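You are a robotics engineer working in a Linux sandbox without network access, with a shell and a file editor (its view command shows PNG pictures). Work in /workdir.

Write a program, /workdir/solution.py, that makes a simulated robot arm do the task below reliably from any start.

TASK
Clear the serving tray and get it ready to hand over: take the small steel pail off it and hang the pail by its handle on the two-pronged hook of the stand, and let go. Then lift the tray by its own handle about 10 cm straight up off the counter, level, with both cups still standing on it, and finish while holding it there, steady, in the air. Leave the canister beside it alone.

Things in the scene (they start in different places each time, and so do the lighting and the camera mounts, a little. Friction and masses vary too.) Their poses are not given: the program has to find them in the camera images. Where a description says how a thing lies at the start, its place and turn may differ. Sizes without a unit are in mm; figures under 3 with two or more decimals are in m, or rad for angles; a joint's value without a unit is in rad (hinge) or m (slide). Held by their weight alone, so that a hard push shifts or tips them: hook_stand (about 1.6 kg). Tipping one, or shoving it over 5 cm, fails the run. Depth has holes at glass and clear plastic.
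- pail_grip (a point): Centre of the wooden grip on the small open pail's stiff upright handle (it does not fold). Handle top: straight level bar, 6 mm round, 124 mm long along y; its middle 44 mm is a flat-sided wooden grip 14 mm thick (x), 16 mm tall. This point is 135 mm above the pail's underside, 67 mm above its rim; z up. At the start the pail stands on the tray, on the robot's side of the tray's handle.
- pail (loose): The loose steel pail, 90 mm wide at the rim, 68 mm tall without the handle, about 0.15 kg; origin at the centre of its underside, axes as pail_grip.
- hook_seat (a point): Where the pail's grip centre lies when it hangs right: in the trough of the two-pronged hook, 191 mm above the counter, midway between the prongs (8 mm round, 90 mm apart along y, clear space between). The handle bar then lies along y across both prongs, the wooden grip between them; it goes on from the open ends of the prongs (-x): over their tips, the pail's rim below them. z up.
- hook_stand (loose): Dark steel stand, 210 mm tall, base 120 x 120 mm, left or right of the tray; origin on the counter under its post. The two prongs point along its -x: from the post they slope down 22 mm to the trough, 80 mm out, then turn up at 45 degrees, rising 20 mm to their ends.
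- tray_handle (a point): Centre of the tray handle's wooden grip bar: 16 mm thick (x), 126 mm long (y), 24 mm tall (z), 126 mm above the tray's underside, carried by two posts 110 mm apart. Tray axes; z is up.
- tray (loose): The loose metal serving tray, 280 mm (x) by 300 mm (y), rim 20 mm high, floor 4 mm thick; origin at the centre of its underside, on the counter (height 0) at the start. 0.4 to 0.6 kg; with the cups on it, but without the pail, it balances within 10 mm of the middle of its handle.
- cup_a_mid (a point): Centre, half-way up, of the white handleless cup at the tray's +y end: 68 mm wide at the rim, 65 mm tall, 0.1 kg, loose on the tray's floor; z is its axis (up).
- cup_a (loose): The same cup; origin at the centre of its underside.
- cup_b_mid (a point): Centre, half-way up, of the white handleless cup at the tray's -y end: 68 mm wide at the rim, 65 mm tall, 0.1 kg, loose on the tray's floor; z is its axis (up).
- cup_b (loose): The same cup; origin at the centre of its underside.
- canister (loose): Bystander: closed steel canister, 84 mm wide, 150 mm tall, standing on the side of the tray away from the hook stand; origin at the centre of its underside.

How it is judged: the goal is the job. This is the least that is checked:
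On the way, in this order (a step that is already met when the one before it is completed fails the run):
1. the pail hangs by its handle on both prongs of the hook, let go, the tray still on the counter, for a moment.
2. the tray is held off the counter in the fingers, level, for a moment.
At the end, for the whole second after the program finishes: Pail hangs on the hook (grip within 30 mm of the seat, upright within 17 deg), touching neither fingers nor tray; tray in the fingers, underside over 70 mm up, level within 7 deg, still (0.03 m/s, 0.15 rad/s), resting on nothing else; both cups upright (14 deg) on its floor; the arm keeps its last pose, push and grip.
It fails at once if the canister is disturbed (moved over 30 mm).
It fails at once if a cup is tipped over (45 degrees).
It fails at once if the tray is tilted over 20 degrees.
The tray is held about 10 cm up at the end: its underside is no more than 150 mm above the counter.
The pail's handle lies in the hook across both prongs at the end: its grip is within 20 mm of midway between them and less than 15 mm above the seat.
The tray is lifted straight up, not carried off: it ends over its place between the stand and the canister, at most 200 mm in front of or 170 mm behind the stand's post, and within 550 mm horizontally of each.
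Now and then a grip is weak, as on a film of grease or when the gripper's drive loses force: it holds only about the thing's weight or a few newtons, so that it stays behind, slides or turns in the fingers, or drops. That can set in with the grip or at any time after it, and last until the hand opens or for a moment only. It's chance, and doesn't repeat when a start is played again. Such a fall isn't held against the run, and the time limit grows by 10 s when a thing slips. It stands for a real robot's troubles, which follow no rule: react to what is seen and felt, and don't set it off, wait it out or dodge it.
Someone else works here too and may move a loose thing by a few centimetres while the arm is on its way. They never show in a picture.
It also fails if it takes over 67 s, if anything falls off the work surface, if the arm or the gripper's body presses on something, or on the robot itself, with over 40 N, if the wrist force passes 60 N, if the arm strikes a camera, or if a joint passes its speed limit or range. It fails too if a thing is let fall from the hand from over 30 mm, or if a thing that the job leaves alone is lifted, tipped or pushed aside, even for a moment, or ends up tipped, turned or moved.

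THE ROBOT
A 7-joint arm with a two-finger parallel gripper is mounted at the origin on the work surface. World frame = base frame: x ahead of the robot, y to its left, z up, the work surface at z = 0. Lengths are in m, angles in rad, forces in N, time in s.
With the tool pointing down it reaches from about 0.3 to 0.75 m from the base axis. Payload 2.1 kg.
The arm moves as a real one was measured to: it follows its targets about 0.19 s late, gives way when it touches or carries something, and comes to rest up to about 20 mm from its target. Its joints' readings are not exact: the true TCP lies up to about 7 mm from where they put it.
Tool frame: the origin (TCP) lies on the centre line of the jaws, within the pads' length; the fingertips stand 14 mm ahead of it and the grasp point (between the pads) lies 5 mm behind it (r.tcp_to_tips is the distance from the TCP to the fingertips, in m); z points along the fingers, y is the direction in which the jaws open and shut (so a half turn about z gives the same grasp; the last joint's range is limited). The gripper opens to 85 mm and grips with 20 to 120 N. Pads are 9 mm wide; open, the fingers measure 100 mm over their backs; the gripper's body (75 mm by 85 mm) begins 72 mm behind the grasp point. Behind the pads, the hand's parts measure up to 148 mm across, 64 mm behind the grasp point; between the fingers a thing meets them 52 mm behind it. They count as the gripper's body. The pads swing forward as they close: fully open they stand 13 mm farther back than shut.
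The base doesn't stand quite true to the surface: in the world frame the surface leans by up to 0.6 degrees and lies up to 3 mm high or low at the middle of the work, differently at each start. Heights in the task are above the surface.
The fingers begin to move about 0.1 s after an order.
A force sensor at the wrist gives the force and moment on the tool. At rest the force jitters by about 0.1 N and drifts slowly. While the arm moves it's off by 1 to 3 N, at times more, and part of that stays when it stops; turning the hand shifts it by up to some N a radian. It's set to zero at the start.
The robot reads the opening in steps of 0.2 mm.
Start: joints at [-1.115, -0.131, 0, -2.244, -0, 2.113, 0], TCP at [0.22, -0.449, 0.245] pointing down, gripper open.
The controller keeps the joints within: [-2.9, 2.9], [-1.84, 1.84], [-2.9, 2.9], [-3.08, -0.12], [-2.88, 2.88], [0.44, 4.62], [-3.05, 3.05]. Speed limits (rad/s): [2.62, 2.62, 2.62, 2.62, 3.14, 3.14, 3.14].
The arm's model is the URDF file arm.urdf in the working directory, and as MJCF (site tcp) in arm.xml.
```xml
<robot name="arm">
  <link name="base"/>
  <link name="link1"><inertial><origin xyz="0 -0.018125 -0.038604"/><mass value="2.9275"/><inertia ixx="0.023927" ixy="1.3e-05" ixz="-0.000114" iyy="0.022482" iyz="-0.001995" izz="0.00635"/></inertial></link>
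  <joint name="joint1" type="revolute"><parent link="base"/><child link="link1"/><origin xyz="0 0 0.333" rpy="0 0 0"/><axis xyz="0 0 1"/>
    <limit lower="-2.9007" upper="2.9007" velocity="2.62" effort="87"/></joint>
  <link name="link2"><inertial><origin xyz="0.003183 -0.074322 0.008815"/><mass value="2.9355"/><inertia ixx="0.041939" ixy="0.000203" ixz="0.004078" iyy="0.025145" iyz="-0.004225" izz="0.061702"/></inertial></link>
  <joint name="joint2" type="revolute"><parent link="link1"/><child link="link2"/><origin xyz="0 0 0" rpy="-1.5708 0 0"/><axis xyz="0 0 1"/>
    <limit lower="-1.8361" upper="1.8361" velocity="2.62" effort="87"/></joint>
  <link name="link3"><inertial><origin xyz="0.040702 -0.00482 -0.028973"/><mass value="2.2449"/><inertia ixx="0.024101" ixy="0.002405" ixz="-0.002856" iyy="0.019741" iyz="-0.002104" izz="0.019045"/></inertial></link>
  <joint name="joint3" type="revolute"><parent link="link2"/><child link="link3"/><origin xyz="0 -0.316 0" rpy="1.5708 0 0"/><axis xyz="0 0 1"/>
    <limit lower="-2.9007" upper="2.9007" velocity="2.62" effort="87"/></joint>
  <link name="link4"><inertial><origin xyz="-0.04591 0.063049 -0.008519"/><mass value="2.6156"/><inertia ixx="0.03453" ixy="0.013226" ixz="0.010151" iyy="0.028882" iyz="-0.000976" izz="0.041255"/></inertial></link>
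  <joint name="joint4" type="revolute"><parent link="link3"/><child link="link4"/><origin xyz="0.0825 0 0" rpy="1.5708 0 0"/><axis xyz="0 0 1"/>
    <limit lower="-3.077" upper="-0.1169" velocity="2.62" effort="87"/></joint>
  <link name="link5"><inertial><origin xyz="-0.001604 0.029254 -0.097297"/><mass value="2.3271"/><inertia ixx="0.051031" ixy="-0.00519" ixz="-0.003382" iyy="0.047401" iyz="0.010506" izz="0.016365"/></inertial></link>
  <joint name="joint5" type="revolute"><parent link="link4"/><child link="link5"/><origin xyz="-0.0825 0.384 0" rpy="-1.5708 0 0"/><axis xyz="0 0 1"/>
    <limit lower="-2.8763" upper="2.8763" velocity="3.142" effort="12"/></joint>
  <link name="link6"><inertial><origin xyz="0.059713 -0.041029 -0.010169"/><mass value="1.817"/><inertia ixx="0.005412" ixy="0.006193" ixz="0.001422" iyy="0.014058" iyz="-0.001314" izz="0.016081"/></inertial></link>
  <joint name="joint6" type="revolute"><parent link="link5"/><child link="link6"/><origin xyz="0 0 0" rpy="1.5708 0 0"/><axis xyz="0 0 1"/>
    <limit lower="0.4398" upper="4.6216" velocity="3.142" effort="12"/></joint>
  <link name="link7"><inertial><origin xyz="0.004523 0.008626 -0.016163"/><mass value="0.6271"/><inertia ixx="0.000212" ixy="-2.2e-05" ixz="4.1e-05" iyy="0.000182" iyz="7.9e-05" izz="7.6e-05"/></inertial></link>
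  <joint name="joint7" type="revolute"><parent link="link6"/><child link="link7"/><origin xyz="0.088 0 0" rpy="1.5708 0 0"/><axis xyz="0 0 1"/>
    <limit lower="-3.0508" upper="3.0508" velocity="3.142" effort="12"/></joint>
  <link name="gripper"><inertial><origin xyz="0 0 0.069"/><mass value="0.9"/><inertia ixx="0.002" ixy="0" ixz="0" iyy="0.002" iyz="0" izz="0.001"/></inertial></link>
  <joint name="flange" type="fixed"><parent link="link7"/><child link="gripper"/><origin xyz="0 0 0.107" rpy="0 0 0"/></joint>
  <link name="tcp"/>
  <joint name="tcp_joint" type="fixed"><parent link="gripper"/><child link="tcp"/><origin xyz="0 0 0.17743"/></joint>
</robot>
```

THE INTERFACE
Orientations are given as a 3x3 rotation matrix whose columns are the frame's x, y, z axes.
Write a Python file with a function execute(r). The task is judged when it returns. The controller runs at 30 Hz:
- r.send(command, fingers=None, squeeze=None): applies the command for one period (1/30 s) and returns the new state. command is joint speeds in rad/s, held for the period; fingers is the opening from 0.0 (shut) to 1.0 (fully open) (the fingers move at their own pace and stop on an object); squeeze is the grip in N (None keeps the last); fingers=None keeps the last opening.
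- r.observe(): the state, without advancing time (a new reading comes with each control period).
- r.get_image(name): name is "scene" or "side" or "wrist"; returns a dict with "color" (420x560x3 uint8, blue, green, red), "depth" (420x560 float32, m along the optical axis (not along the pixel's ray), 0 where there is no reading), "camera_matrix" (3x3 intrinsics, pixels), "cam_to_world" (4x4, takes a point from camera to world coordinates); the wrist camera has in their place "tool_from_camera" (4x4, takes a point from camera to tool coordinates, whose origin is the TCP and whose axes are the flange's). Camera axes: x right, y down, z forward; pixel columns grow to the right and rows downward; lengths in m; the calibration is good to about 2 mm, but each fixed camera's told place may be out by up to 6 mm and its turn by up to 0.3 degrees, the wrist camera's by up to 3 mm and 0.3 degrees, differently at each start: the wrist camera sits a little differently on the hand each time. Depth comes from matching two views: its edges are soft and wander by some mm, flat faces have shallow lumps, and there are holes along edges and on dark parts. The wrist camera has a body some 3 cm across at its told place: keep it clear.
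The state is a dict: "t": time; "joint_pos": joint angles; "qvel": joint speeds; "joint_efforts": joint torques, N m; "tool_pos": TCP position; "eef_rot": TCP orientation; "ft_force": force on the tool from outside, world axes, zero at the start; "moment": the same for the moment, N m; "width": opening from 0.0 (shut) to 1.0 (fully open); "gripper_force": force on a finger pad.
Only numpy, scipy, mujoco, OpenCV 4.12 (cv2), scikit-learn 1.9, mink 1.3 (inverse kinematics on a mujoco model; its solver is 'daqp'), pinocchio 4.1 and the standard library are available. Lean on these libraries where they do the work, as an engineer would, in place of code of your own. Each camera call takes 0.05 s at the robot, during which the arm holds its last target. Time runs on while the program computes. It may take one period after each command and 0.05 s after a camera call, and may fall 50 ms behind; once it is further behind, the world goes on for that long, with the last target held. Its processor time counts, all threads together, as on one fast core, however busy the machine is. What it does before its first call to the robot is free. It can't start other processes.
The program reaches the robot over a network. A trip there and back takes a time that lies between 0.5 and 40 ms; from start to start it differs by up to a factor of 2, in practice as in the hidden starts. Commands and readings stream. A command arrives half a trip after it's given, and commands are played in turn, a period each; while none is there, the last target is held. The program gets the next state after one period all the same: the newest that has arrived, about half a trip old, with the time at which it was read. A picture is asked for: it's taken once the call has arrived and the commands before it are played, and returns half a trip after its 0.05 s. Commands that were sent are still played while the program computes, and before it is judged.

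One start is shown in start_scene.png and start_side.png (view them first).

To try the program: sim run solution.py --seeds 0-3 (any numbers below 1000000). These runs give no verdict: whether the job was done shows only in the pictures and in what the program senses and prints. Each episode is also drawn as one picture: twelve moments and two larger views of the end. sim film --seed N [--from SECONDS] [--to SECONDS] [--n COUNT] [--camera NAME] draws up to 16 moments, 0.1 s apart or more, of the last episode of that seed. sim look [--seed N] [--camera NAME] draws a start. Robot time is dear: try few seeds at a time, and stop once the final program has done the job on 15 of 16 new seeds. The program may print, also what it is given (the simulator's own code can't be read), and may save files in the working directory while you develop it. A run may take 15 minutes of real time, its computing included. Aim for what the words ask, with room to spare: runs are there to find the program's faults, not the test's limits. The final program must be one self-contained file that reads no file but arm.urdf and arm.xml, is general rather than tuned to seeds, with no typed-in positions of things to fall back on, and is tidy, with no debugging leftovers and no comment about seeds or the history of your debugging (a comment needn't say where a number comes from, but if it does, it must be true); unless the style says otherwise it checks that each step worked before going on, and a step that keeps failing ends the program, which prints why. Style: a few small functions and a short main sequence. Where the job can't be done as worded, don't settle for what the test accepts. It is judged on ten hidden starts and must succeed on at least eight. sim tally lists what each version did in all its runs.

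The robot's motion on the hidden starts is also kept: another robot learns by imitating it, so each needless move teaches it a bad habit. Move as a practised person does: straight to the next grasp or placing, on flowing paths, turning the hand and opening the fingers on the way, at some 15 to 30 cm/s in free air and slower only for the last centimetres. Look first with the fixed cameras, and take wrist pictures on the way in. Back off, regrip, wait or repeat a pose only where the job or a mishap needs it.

View /workdir/start_scene.png

View /workdir/start_side.png

```bash
cd /workdir; ls -la; cat arm.xml; sim --help; sim run --help; sim film --help; sim look --help; nproc
```

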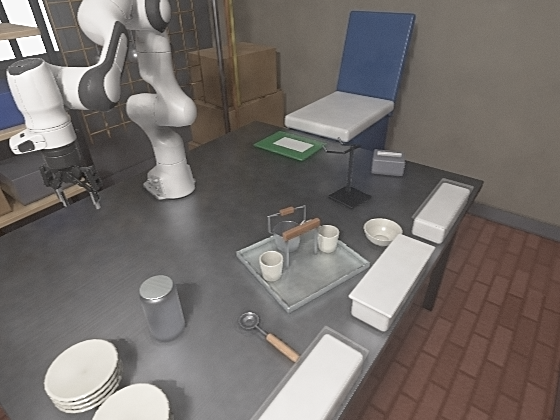

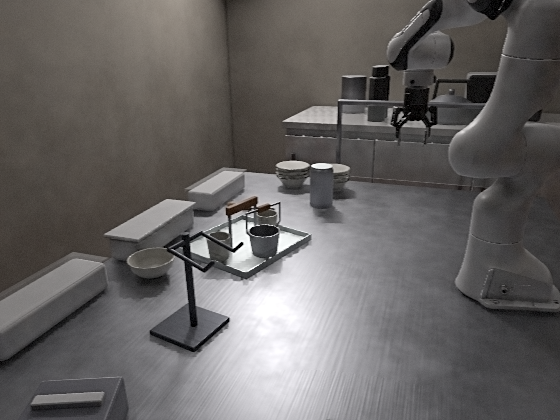

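```text
total 656
drwxr-xr-x  3 agent agent   4096 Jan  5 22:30 .
drwxr-xr-x 23 root  root    4096 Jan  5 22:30 ..
-rw-r--r--  1 agent agent   3549 Jan  1  1970 arm.urdf
-rw-r--r--  1 agent agent   2522 Jan  1  1970 arm.xml
drwxr-xr-x  2 agent agent   4096 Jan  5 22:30 pics
-rw-r--r--  1 agent agent 331785 Jan  1  1970 start_scene.png
-rw-r--r--  1 agent agent 311544 Jan  1  1970 start_side.png
<mujoco model="arm">
  <compiler angle="radian" eulerseq="XYZ"/>
  <worldbody>
    <body name="link1" pos="0 0 0.333" euler="0 0 0">
      <joint name="joint1" axis="0 0 1" range="-2.9007 2.9007" armature="0.0796"/>
      <inertial pos="0 -0.018125 -0.038604" mass="2.9275" fullinertia="0.023927 0.022482 0.00635 1.3e-05 -0.000114 -0.001995"/>
      <body name="link2" pos="0 0 0" euler="-1.5708 0 0">
        <joint name="joint2" axis="0 0 1" range="-1.8361 1.8361" armature="0.0638"/>
        <inertial pos="0.003183 -0.074322 0.008815" mass="2.9355" fullinertia="0.041939 0.025145 0.061702 0.000203 0.004078 -0.004225"/>
        <body name="link3" pos="0 -0.316 0" euler="1.5708 0 0">
          <joint name="joint3" axis="0 0 1" range="-2.9007 2.9007" armature="0.0486"/>
          <inertial pos="0.040702 -0.00482 -0.028973" mass="2.2449" fullinertia="0.024101 0.019741 0.019045 0.002405 -0.002856 -0.002104"/>
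          <body name="link4" pos="0.0825 0 0" euler="1.5708 0 0">
            <joint name="joint4" axis="0 0 1" range="-3.077 -0.1169" armature="0.003"/>
            <inertial pos="-0.04591 0.063049 -0.008519" mass="2.6156" fullinertia="0.03453 0.028882 0.041255 0.013226 0.010151 -0.000976"/>
            <body name="link5" pos="-0.0825 0.384 0" euler="-1.5708 0 0">
              <joint name="joint5" axis="0 0 1" range="-2.8763 2.8763" armature="0.0366"/>
              <inertial pos="-0.001604 0.029254 -0.097297" mass="2.3271" fullinertia="0.051031 0.047401 0.016365 -0.00519 -0.003382 0.010506"/>
              <body name="link6" pos="0 0 0" euler="1.5708 0 0">
                <joint name="joint6" axis="0 0 1" range="0.4398 4.6216" armature="0.018"/>
                <inertial pos="0.059713 -0.041029 -0.010169" mass="1.817" fullinertia="0.005412 0.014058 0.016081 0.006193 0.001422 -0.001314"/>
                <body name="link7" pos="0.088 0 0" euler="1.5708 0 0">
                  <joint name="joint7" axis="0 0 1" range="-3.0508 3.0508" armature="0.0182"/>
                  <inertial pos="0.004523 0.008626 -0.016163" mass="0.6271" fullinertia="0.000212 0.000182 7.6e-05 -2.2e-05 4.1e-05 7.9e-05"/>
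                  <body name="gripper" pos="0 0 0.107" euler="0 0 0">
                    <inertial pos="0 0 0.069" mass="0.9" diaginertia="0.002 0.002 0.001"/>
                    <site name="tcp" pos="0 0 0.17743"/>
                  </body>
                </body>
              </body>
            </body>
          </body>
        </body>
      </body>
    </body>
  </worldbody>
</mujoco>usage: sim [-h] {run,look,film,tally} ...

positional arguments:
  {run,look,film,tally}

options:
  -h, --help            show this help message and exit
usage: sim run [-h] [--seeds SEEDS] [--film] program

positional arguments:
  program

options:
  -h, --help     show this help message and exit
  --seeds SEEDS
  --film
usage: sim film [-h] [--seed SEED] [--from START] [--to STOP] [--n N]
                [--camera CAMERA]

options:
  -h, --help       show this help message and exit
  --seed SEED
  --from START
  --to STOP
  --n N
  --camera CAMERA
usage: sim look [-h] [--seed SEED] [--camera CAMERA]

options:
  -h, --help       show this help message and exit
  --seed SEED
  --camera CAMERA
4
```

```bash
cd /workdir; mkdir -p data; cat > cap.py <<'E'
import numpy as np, pickle, time
def execute(r):
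    d={n:r.get_image(n) for n in ("scene","side","wrist")}
    d['s']=r.observe()
    k=int(abs(d['scene']['cam_to_world'][0,3])*1e7)
    pickle.dump(d,open(f'/workdir/data/cap_{k}.pkl','wb'))
    print(k, r.tcp_to_tips)
E
time sim run cap.py --seeds 0-7; ls data pics
```

```text
seed 0: ran (1.53 s)
  peaks (forces smoothed over 0.04 s; joint_speed as a share of its limit): {'wrist_N': 0.04, 'joint_speed': 0.0}
  printed:
    11059507 0.014
seed 1: ran (1.51 s)
  peaks (forces smoothed over 0.04 s; joint_speed as a share of its limit): {'wrist_N': 0.05, 'joint_speed': 0.0}
  printed:
    11148729 0.014
seed 2: ran (1.53 s)
  peaks (forces smoothed over 0.04 s; joint_speed as a share of its limit): {'wrist_N': 0.03, 'joint_speed': 0.0}
  printed:
    11237392 0.014
seed 3: ran (1.53 s)
  peaks (forces smoothed over 0.04 s; joint_speed as a share of its limit): {'wrist_N': 0.04, 'joint_speed': 0.0}
  printed:
    11165406 0.014
seed 4: ran (1.52 s)
  peaks (forces smoothed over 0.04 s; joint_speed as a share of its limit): {'wrist_N': 0.05, 'joint_speed': 0.0}
  printed:
    11265314 0.014
seed 5: ran (1.52 s)
  peaks (forces smoothed over 0.04 s; joint_speed as a share of its limit): {'wrist_N': 0.04, 'joint_speed': 0.0}
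  printed:
    11122836 0.014
seed 6: ran (1.51 s)
  peaks (forces smoothed over 0.04 s; joint_speed as a share of its limit): {'wrist_N': 0.05, 'joint_speed': 0.0}
  printed:
    11131023 0.014
seed 7: ran (1.5 s)
  peaks (forces smoothed over 0.04 s; joint_speed as a share of its limit): {'wrist_N': 0.04, 'joint_speed': 0.0}
  printed:
    10964989 0.014
8 run
data:
cap_10964989.pkl
cap_11059507.pkl
cap_11122836.pkl
cap_11131023.pkl
cap_11148729.pkl
cap_11165406.pkl
cap_11237392.pkl
cap_11265314.pkl

pics:

real	0m10.758s
user	0m0.039s
sys	0m0.000s
```

```bash
cd /workdir; i=0; for k in 11059507 11148729 11237392 11165406 11265314 11122836 11131023 10964989; do mv data/cap_$k.pkl data/s$i.pkl; i=$((i+1)); done
cat > v.py <<'E'
import pickle,numpy as np,cv2
np.set_printoptions(precision=4,suppress=True)
def cloud(im,T=None):
    K=im['camera_matrix'];d=im['depth'];T=im['cam_to_world'] if T is None else T
    v,u=np.mgrid[:420,:560]
    P=np.stack([(u-K[0,2])/K[0,0]*d,(v-K[1,2])/K[1,1]*d,d],-1)@T[:3,:3].T+T[:3,3]
    return P[d>0],im['color'][d>0]
if __name__=='__main__':
  D=[pickle.load(open(f'data/s{i}.pkl','rb')) for i in range(8)]
  for n in ('scene','side','wrist'):
    print({k:v for k,v in D[0][n].items() if k not in('color','depth')})
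  print(D[0]['s'])
  for n in ('scene','side'):
    cv2.imwrite(f'pics/all_{n}.png',np.vstack([np.hstack([D[3*j+i][n]['color'] if 3*j+i<8 else D[0]['wrist']['color'] for i in range(3)]) for j in range(3)]))
  ims=[]
  for d in D:
    P=np.vstack([cloud(d[n])[0] for n in('scene','side')]);P=P[(P[:,2]<.26)&(P[:,2]>-.02)&(P[:,0]>0.1)&(P[:,0]<.9)&(abs(P[:,1])<.6)]
    P=P[np.argsort(P[:,2])];I=np.zeros((400,600),np.uint8)
    I[((.9-P[:,0])*500).astype(int),((.6-P[:,1])*500).astype(int)]=(P[:,2]+.02)/.28*255
    ims.append(cv2.applyColorMap(I,cv2.COLORMAP_TURBO))
  ims.append(ims[0]*0)
  cv2.imwrite('pics/top.png',np.vstack([np.hstack(ims[3*j:3*j+3]) for j in range(3)]))
E
python3 v.py
```

View /workdir/pics/all_scene.png

View /workdir/pics/all_side.png

View /workdir/pics/top.png

```text
{'camera_matrix': array([[365.6517,   0.    , 278.0948],
       [  0.    , 365.6517, 205.5325],
       [  0.    ,   0.    ,   1.    ]]), 'cam_to_world': array([[ 0.7943,  0.3506, -0.4962,  1.106 ],
       [ 0.6076, -0.452 ,  0.6531, -0.758 ],
       [ 0.0047, -0.8202, -0.572 ,  0.7968],
       [ 0.    ,  0.    ,  0.    ,  1.    ]])}
{'camera_matrix': array([[440.0792,   0.    , 281.1378],
       [  0.    , 440.0792, 210.5068],
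       [  0.    ,   0.    ,   1.    ]]), 'cam_to_world': array([[-0.9382, -0.137 ,  0.3178,  0.1752],
       [-0.3457,  0.3283, -0.879 ,  1.0019],
       [ 0.0161, -0.9346, -0.3554,  0.5382],
       [ 0.    ,  0.    ,  0.    ,  1.    ]])}
{'camera_matrix': array([[446.5874,   0.    , 280.6575],
       [  0.    , 446.5874, 211.0947],
       [  0.    ,   0.    ,   1.    ]]), 'tool_from_camera': array([[ 0.0003,  0.9572,  0.2893, -0.0827],
       [-1.    ,  0.0003, -0.0001,  0.0048],
       [-0.0001, -0.2893,  0.9572, -0.1572],
       [ 0.    ,  0.    ,  0.    ,  1.    ]])}
{'t': 0.225, 'joint_pos': array([-1.115 , -0.1279,  0.    , -2.2449, -0.    ,  2.1128, -0.    ]), 'qvel': array([ 0.0003,  0.0012,  0.0007,  0.0002,  0.0002,  0.0008, -0.0008]), 'joint_efforts': array([ -0.0414, -26.8914,  -0.1771,  23.6021,   0.6774,   2.4947,
         0.0276]), 'tool_pos': array([ 0.2198, -0.4483,  0.2432]), 'eef_rot': array([[ 0.4402, -0.8979, -0.0019],
       [-0.8979, -0.4402,  0.0038],
       [-0.0042,  0.    , -1.    ]]), 'ft_force': array([ 0.2165,  0.0579, -0.1451]), 'moment': array([ 0.0012, -0.0023,  0.0092]), 'gripper_force': 0.0, 'width': 0.9988992974238876}
```

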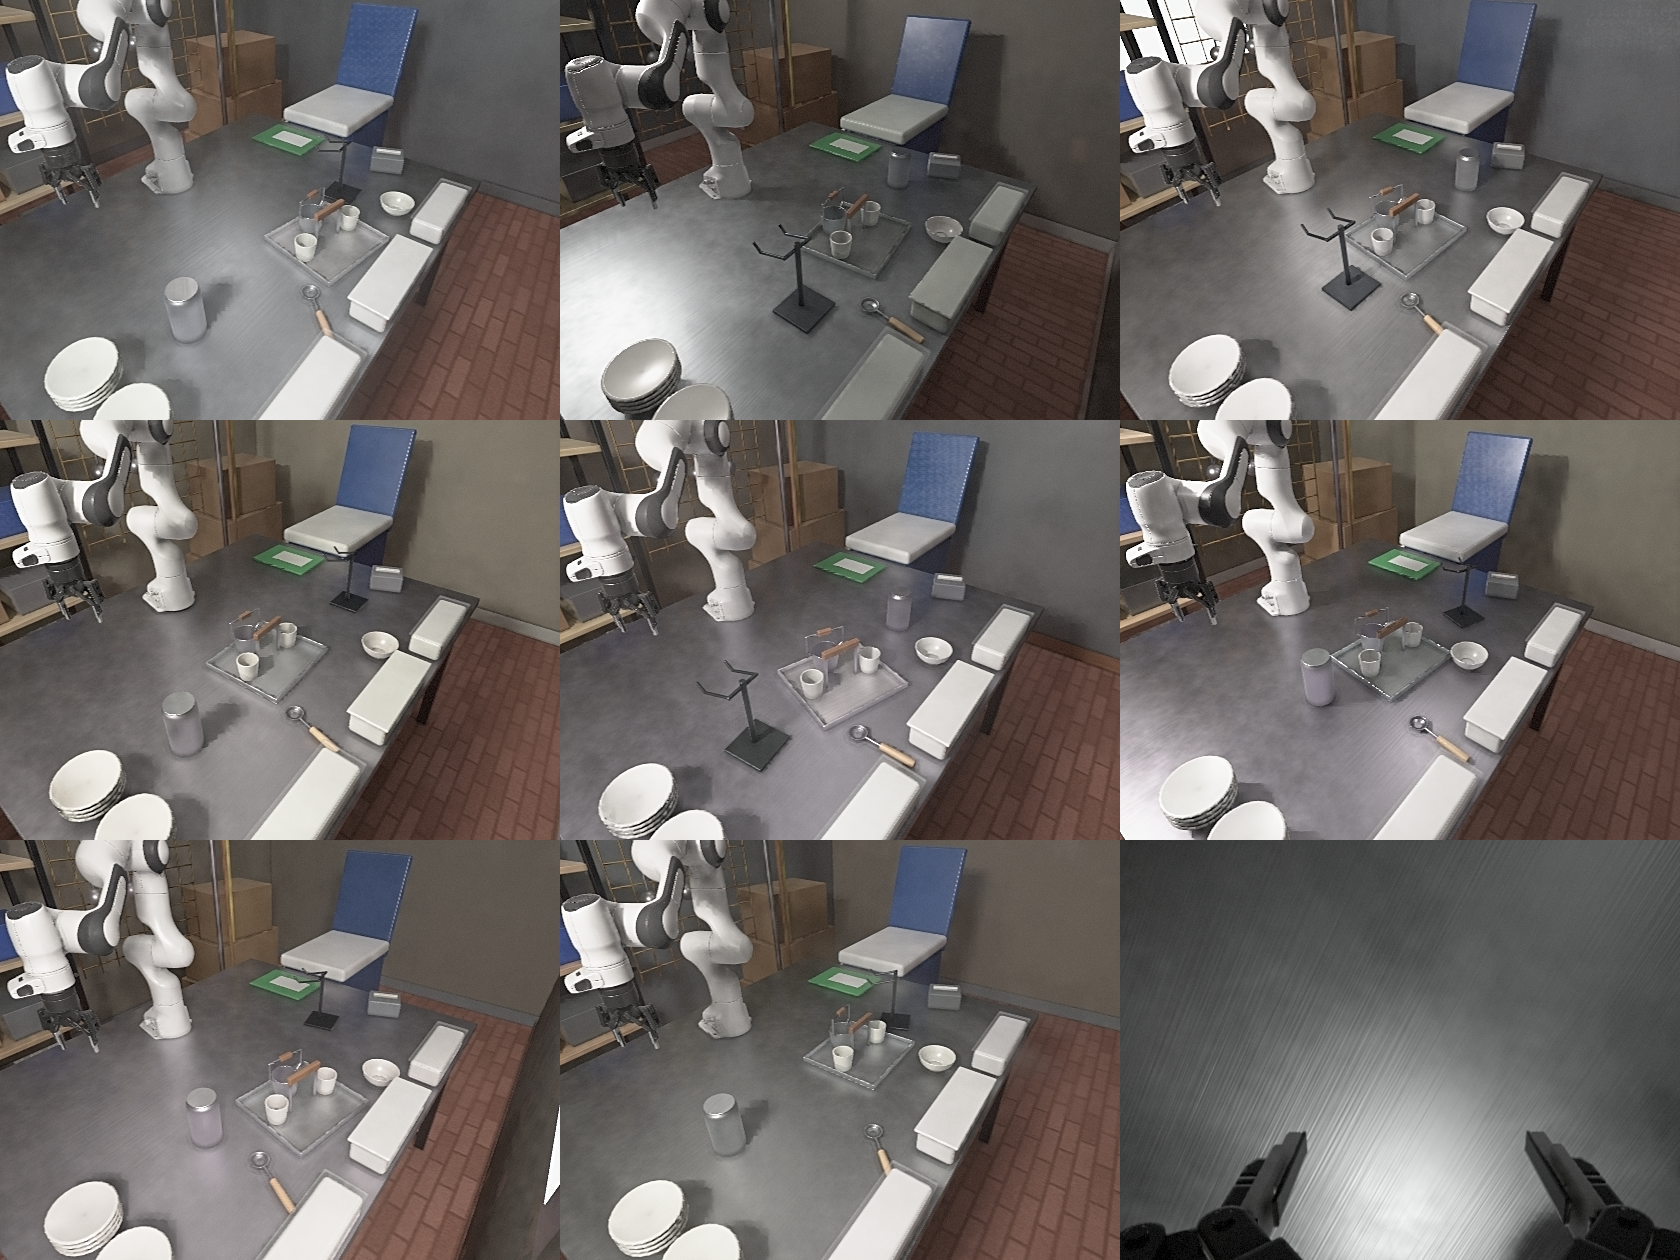

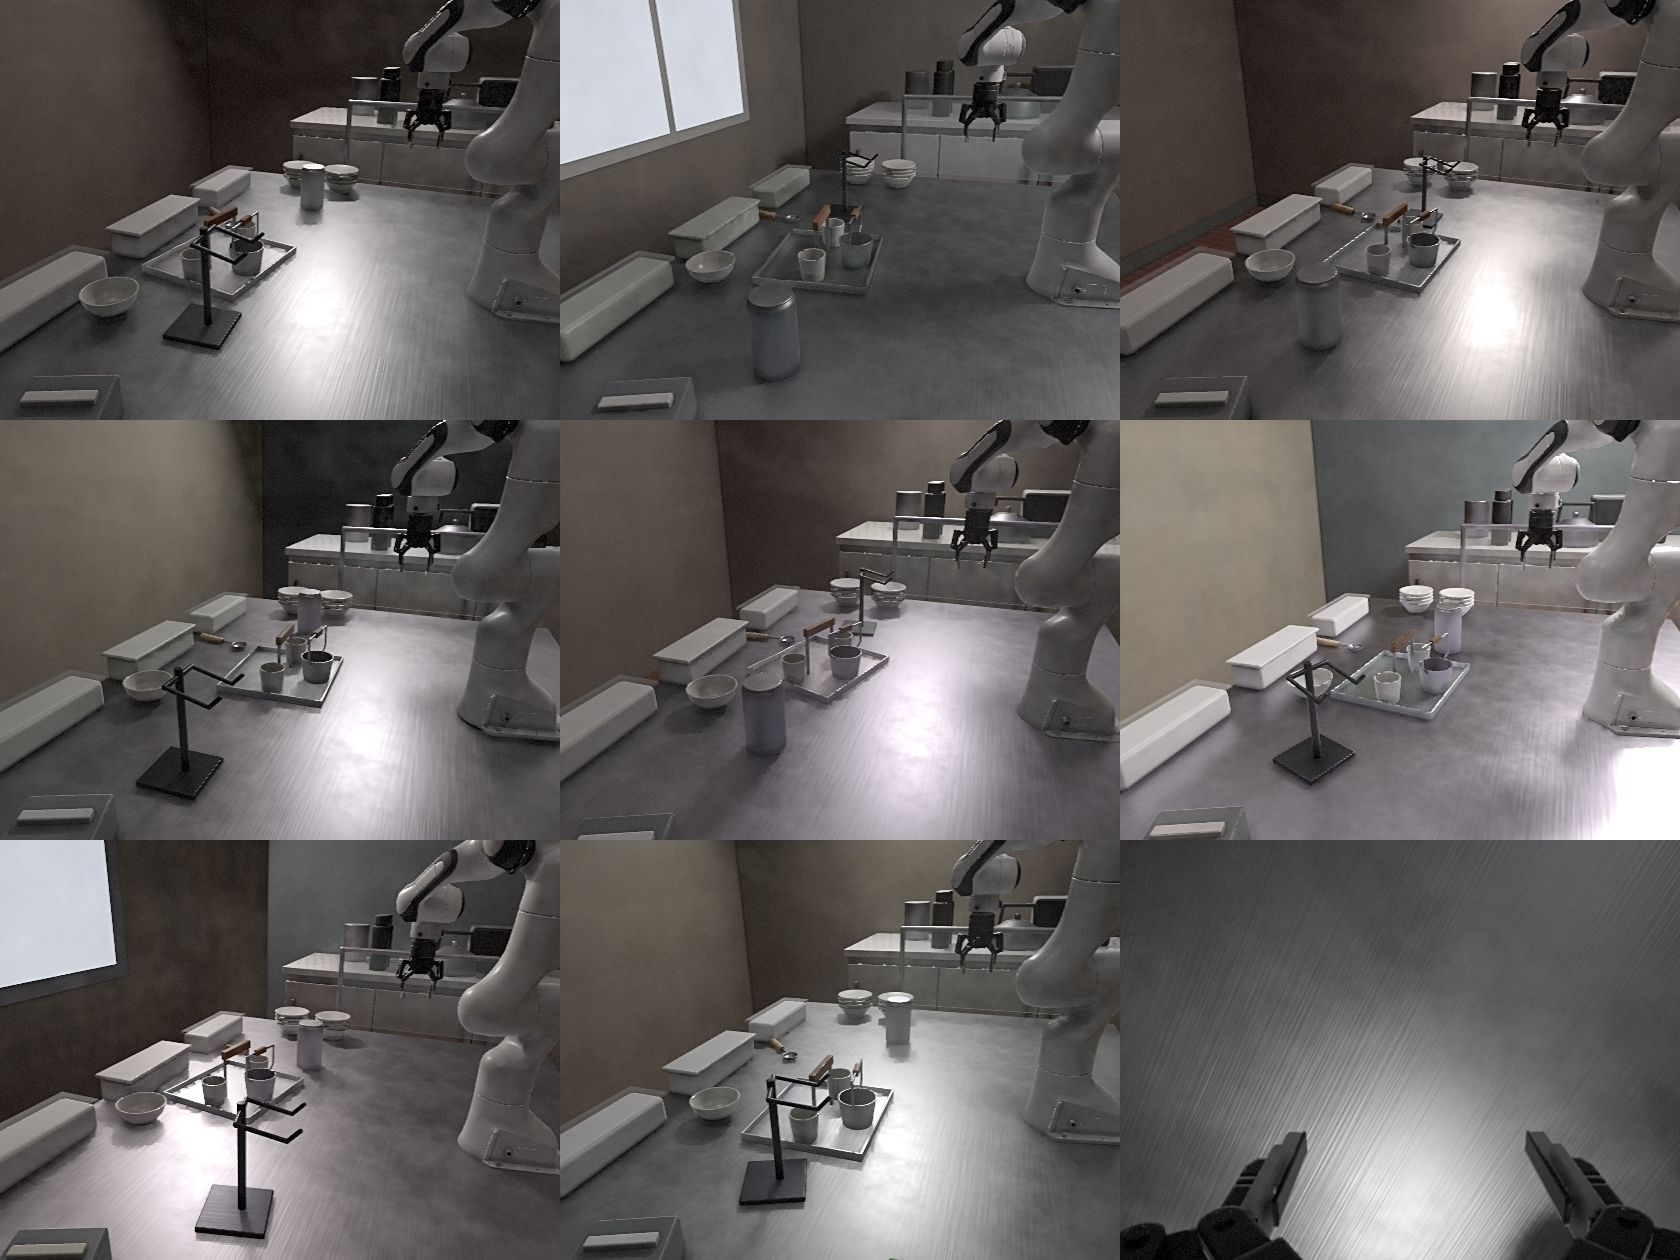

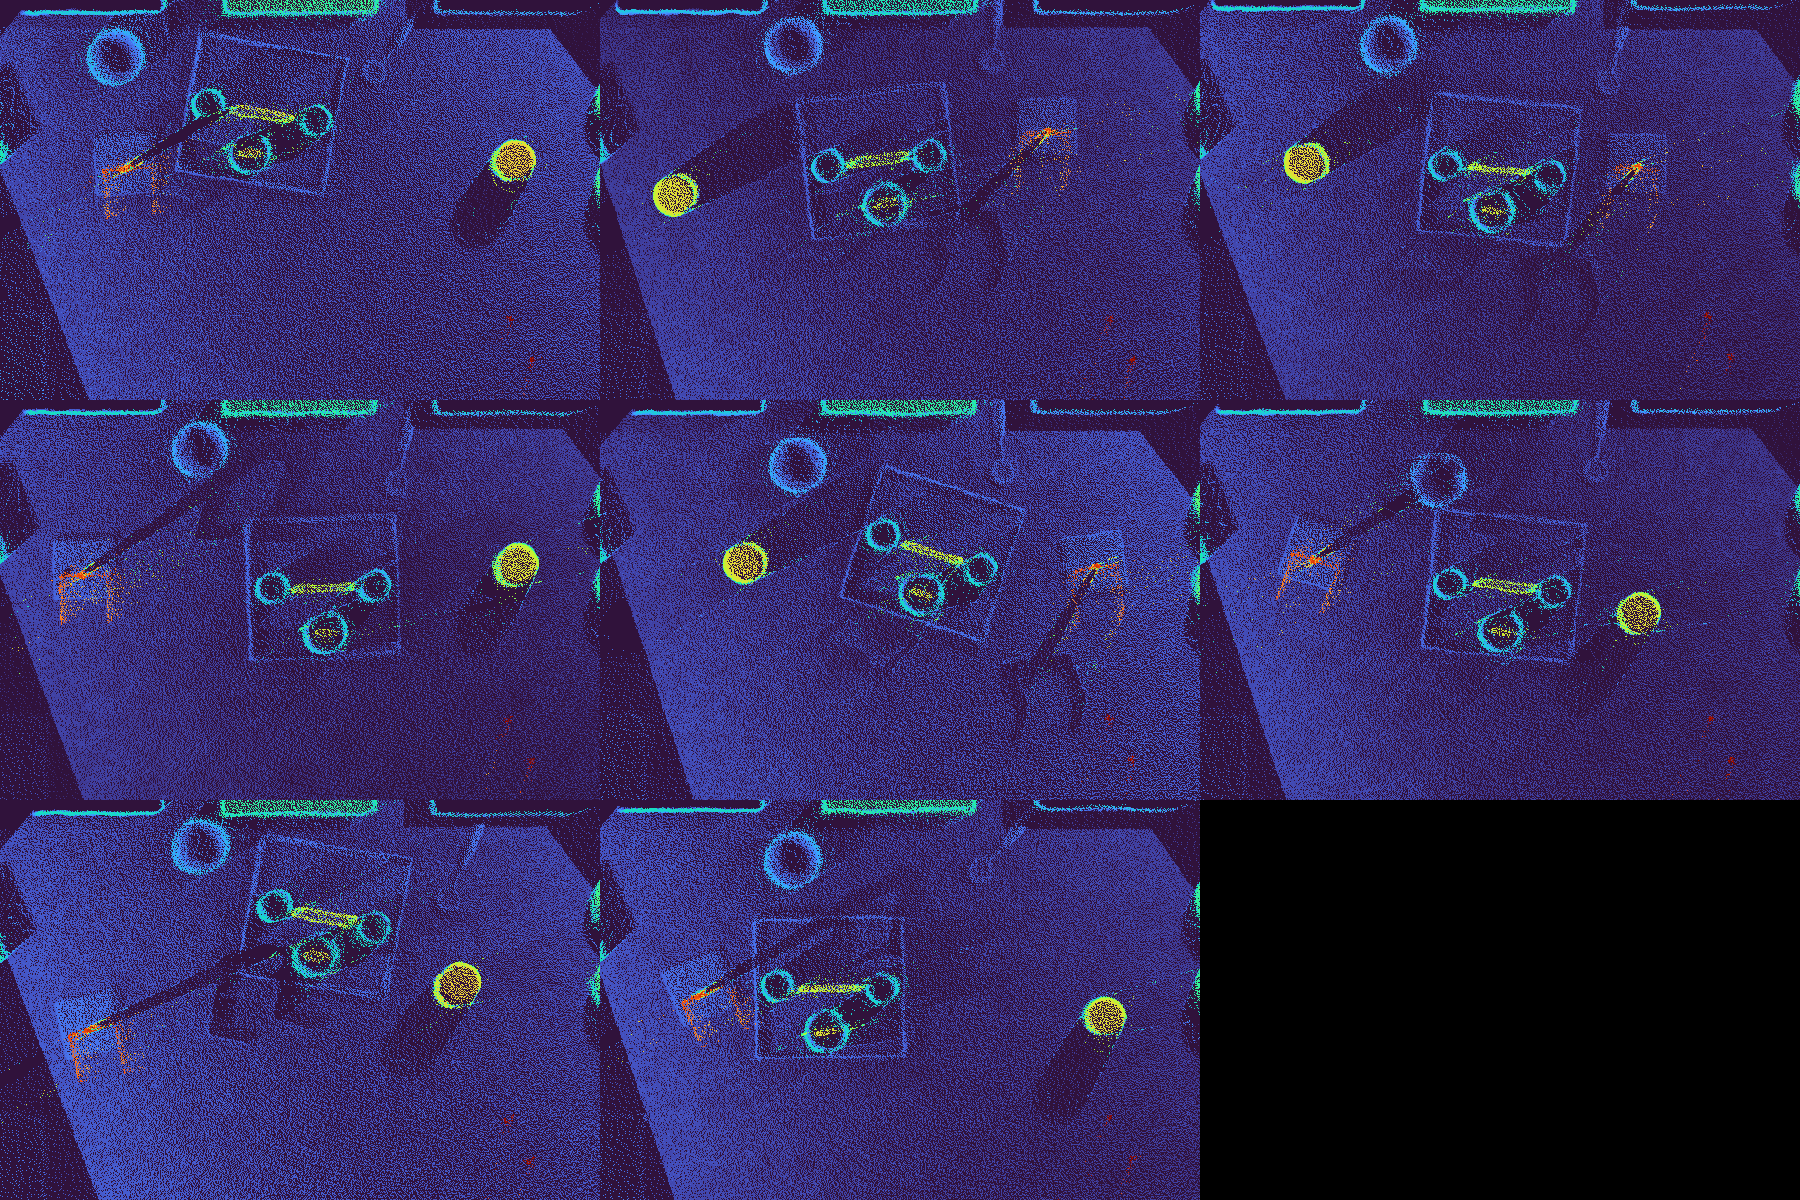

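```bash
cd /workdir; cat > v2.py <<'E'
from v import *
D=[pickle.load(open(f'data/s{i}.pkl','rb')) for i in range(8)]
def crop(i,n,x,y,s=150):
    im=D[i][n];c=cv2.resize(im['color'][y:y+s,x:x+s],(450,450),interpolation=cv2.INTER_CUBIC)
    d=im['depth'][y:y+s,x:x+s];lo,hi=np.percentile(d[d>0],[0.2,99])
    e=cv2.applyColorMap(np.uint8(np.clip((d-lo)/(hi-lo),0,1)*255),cv2.COLORMAP_TURBO);e[d==0]=0
    return np.vstack([c,cv2.resize(e,(450,450),interpolation=0)])
cv2.imwrite('pics/z.png',np.hstack([crop(3,'side',120,235),crop(4,'scene',120,220),crop(4,'scene',215,190,120),crop(7,'side',220,200,110)]))
E
python3 v2.py
```

View /workdir/pics/z.png

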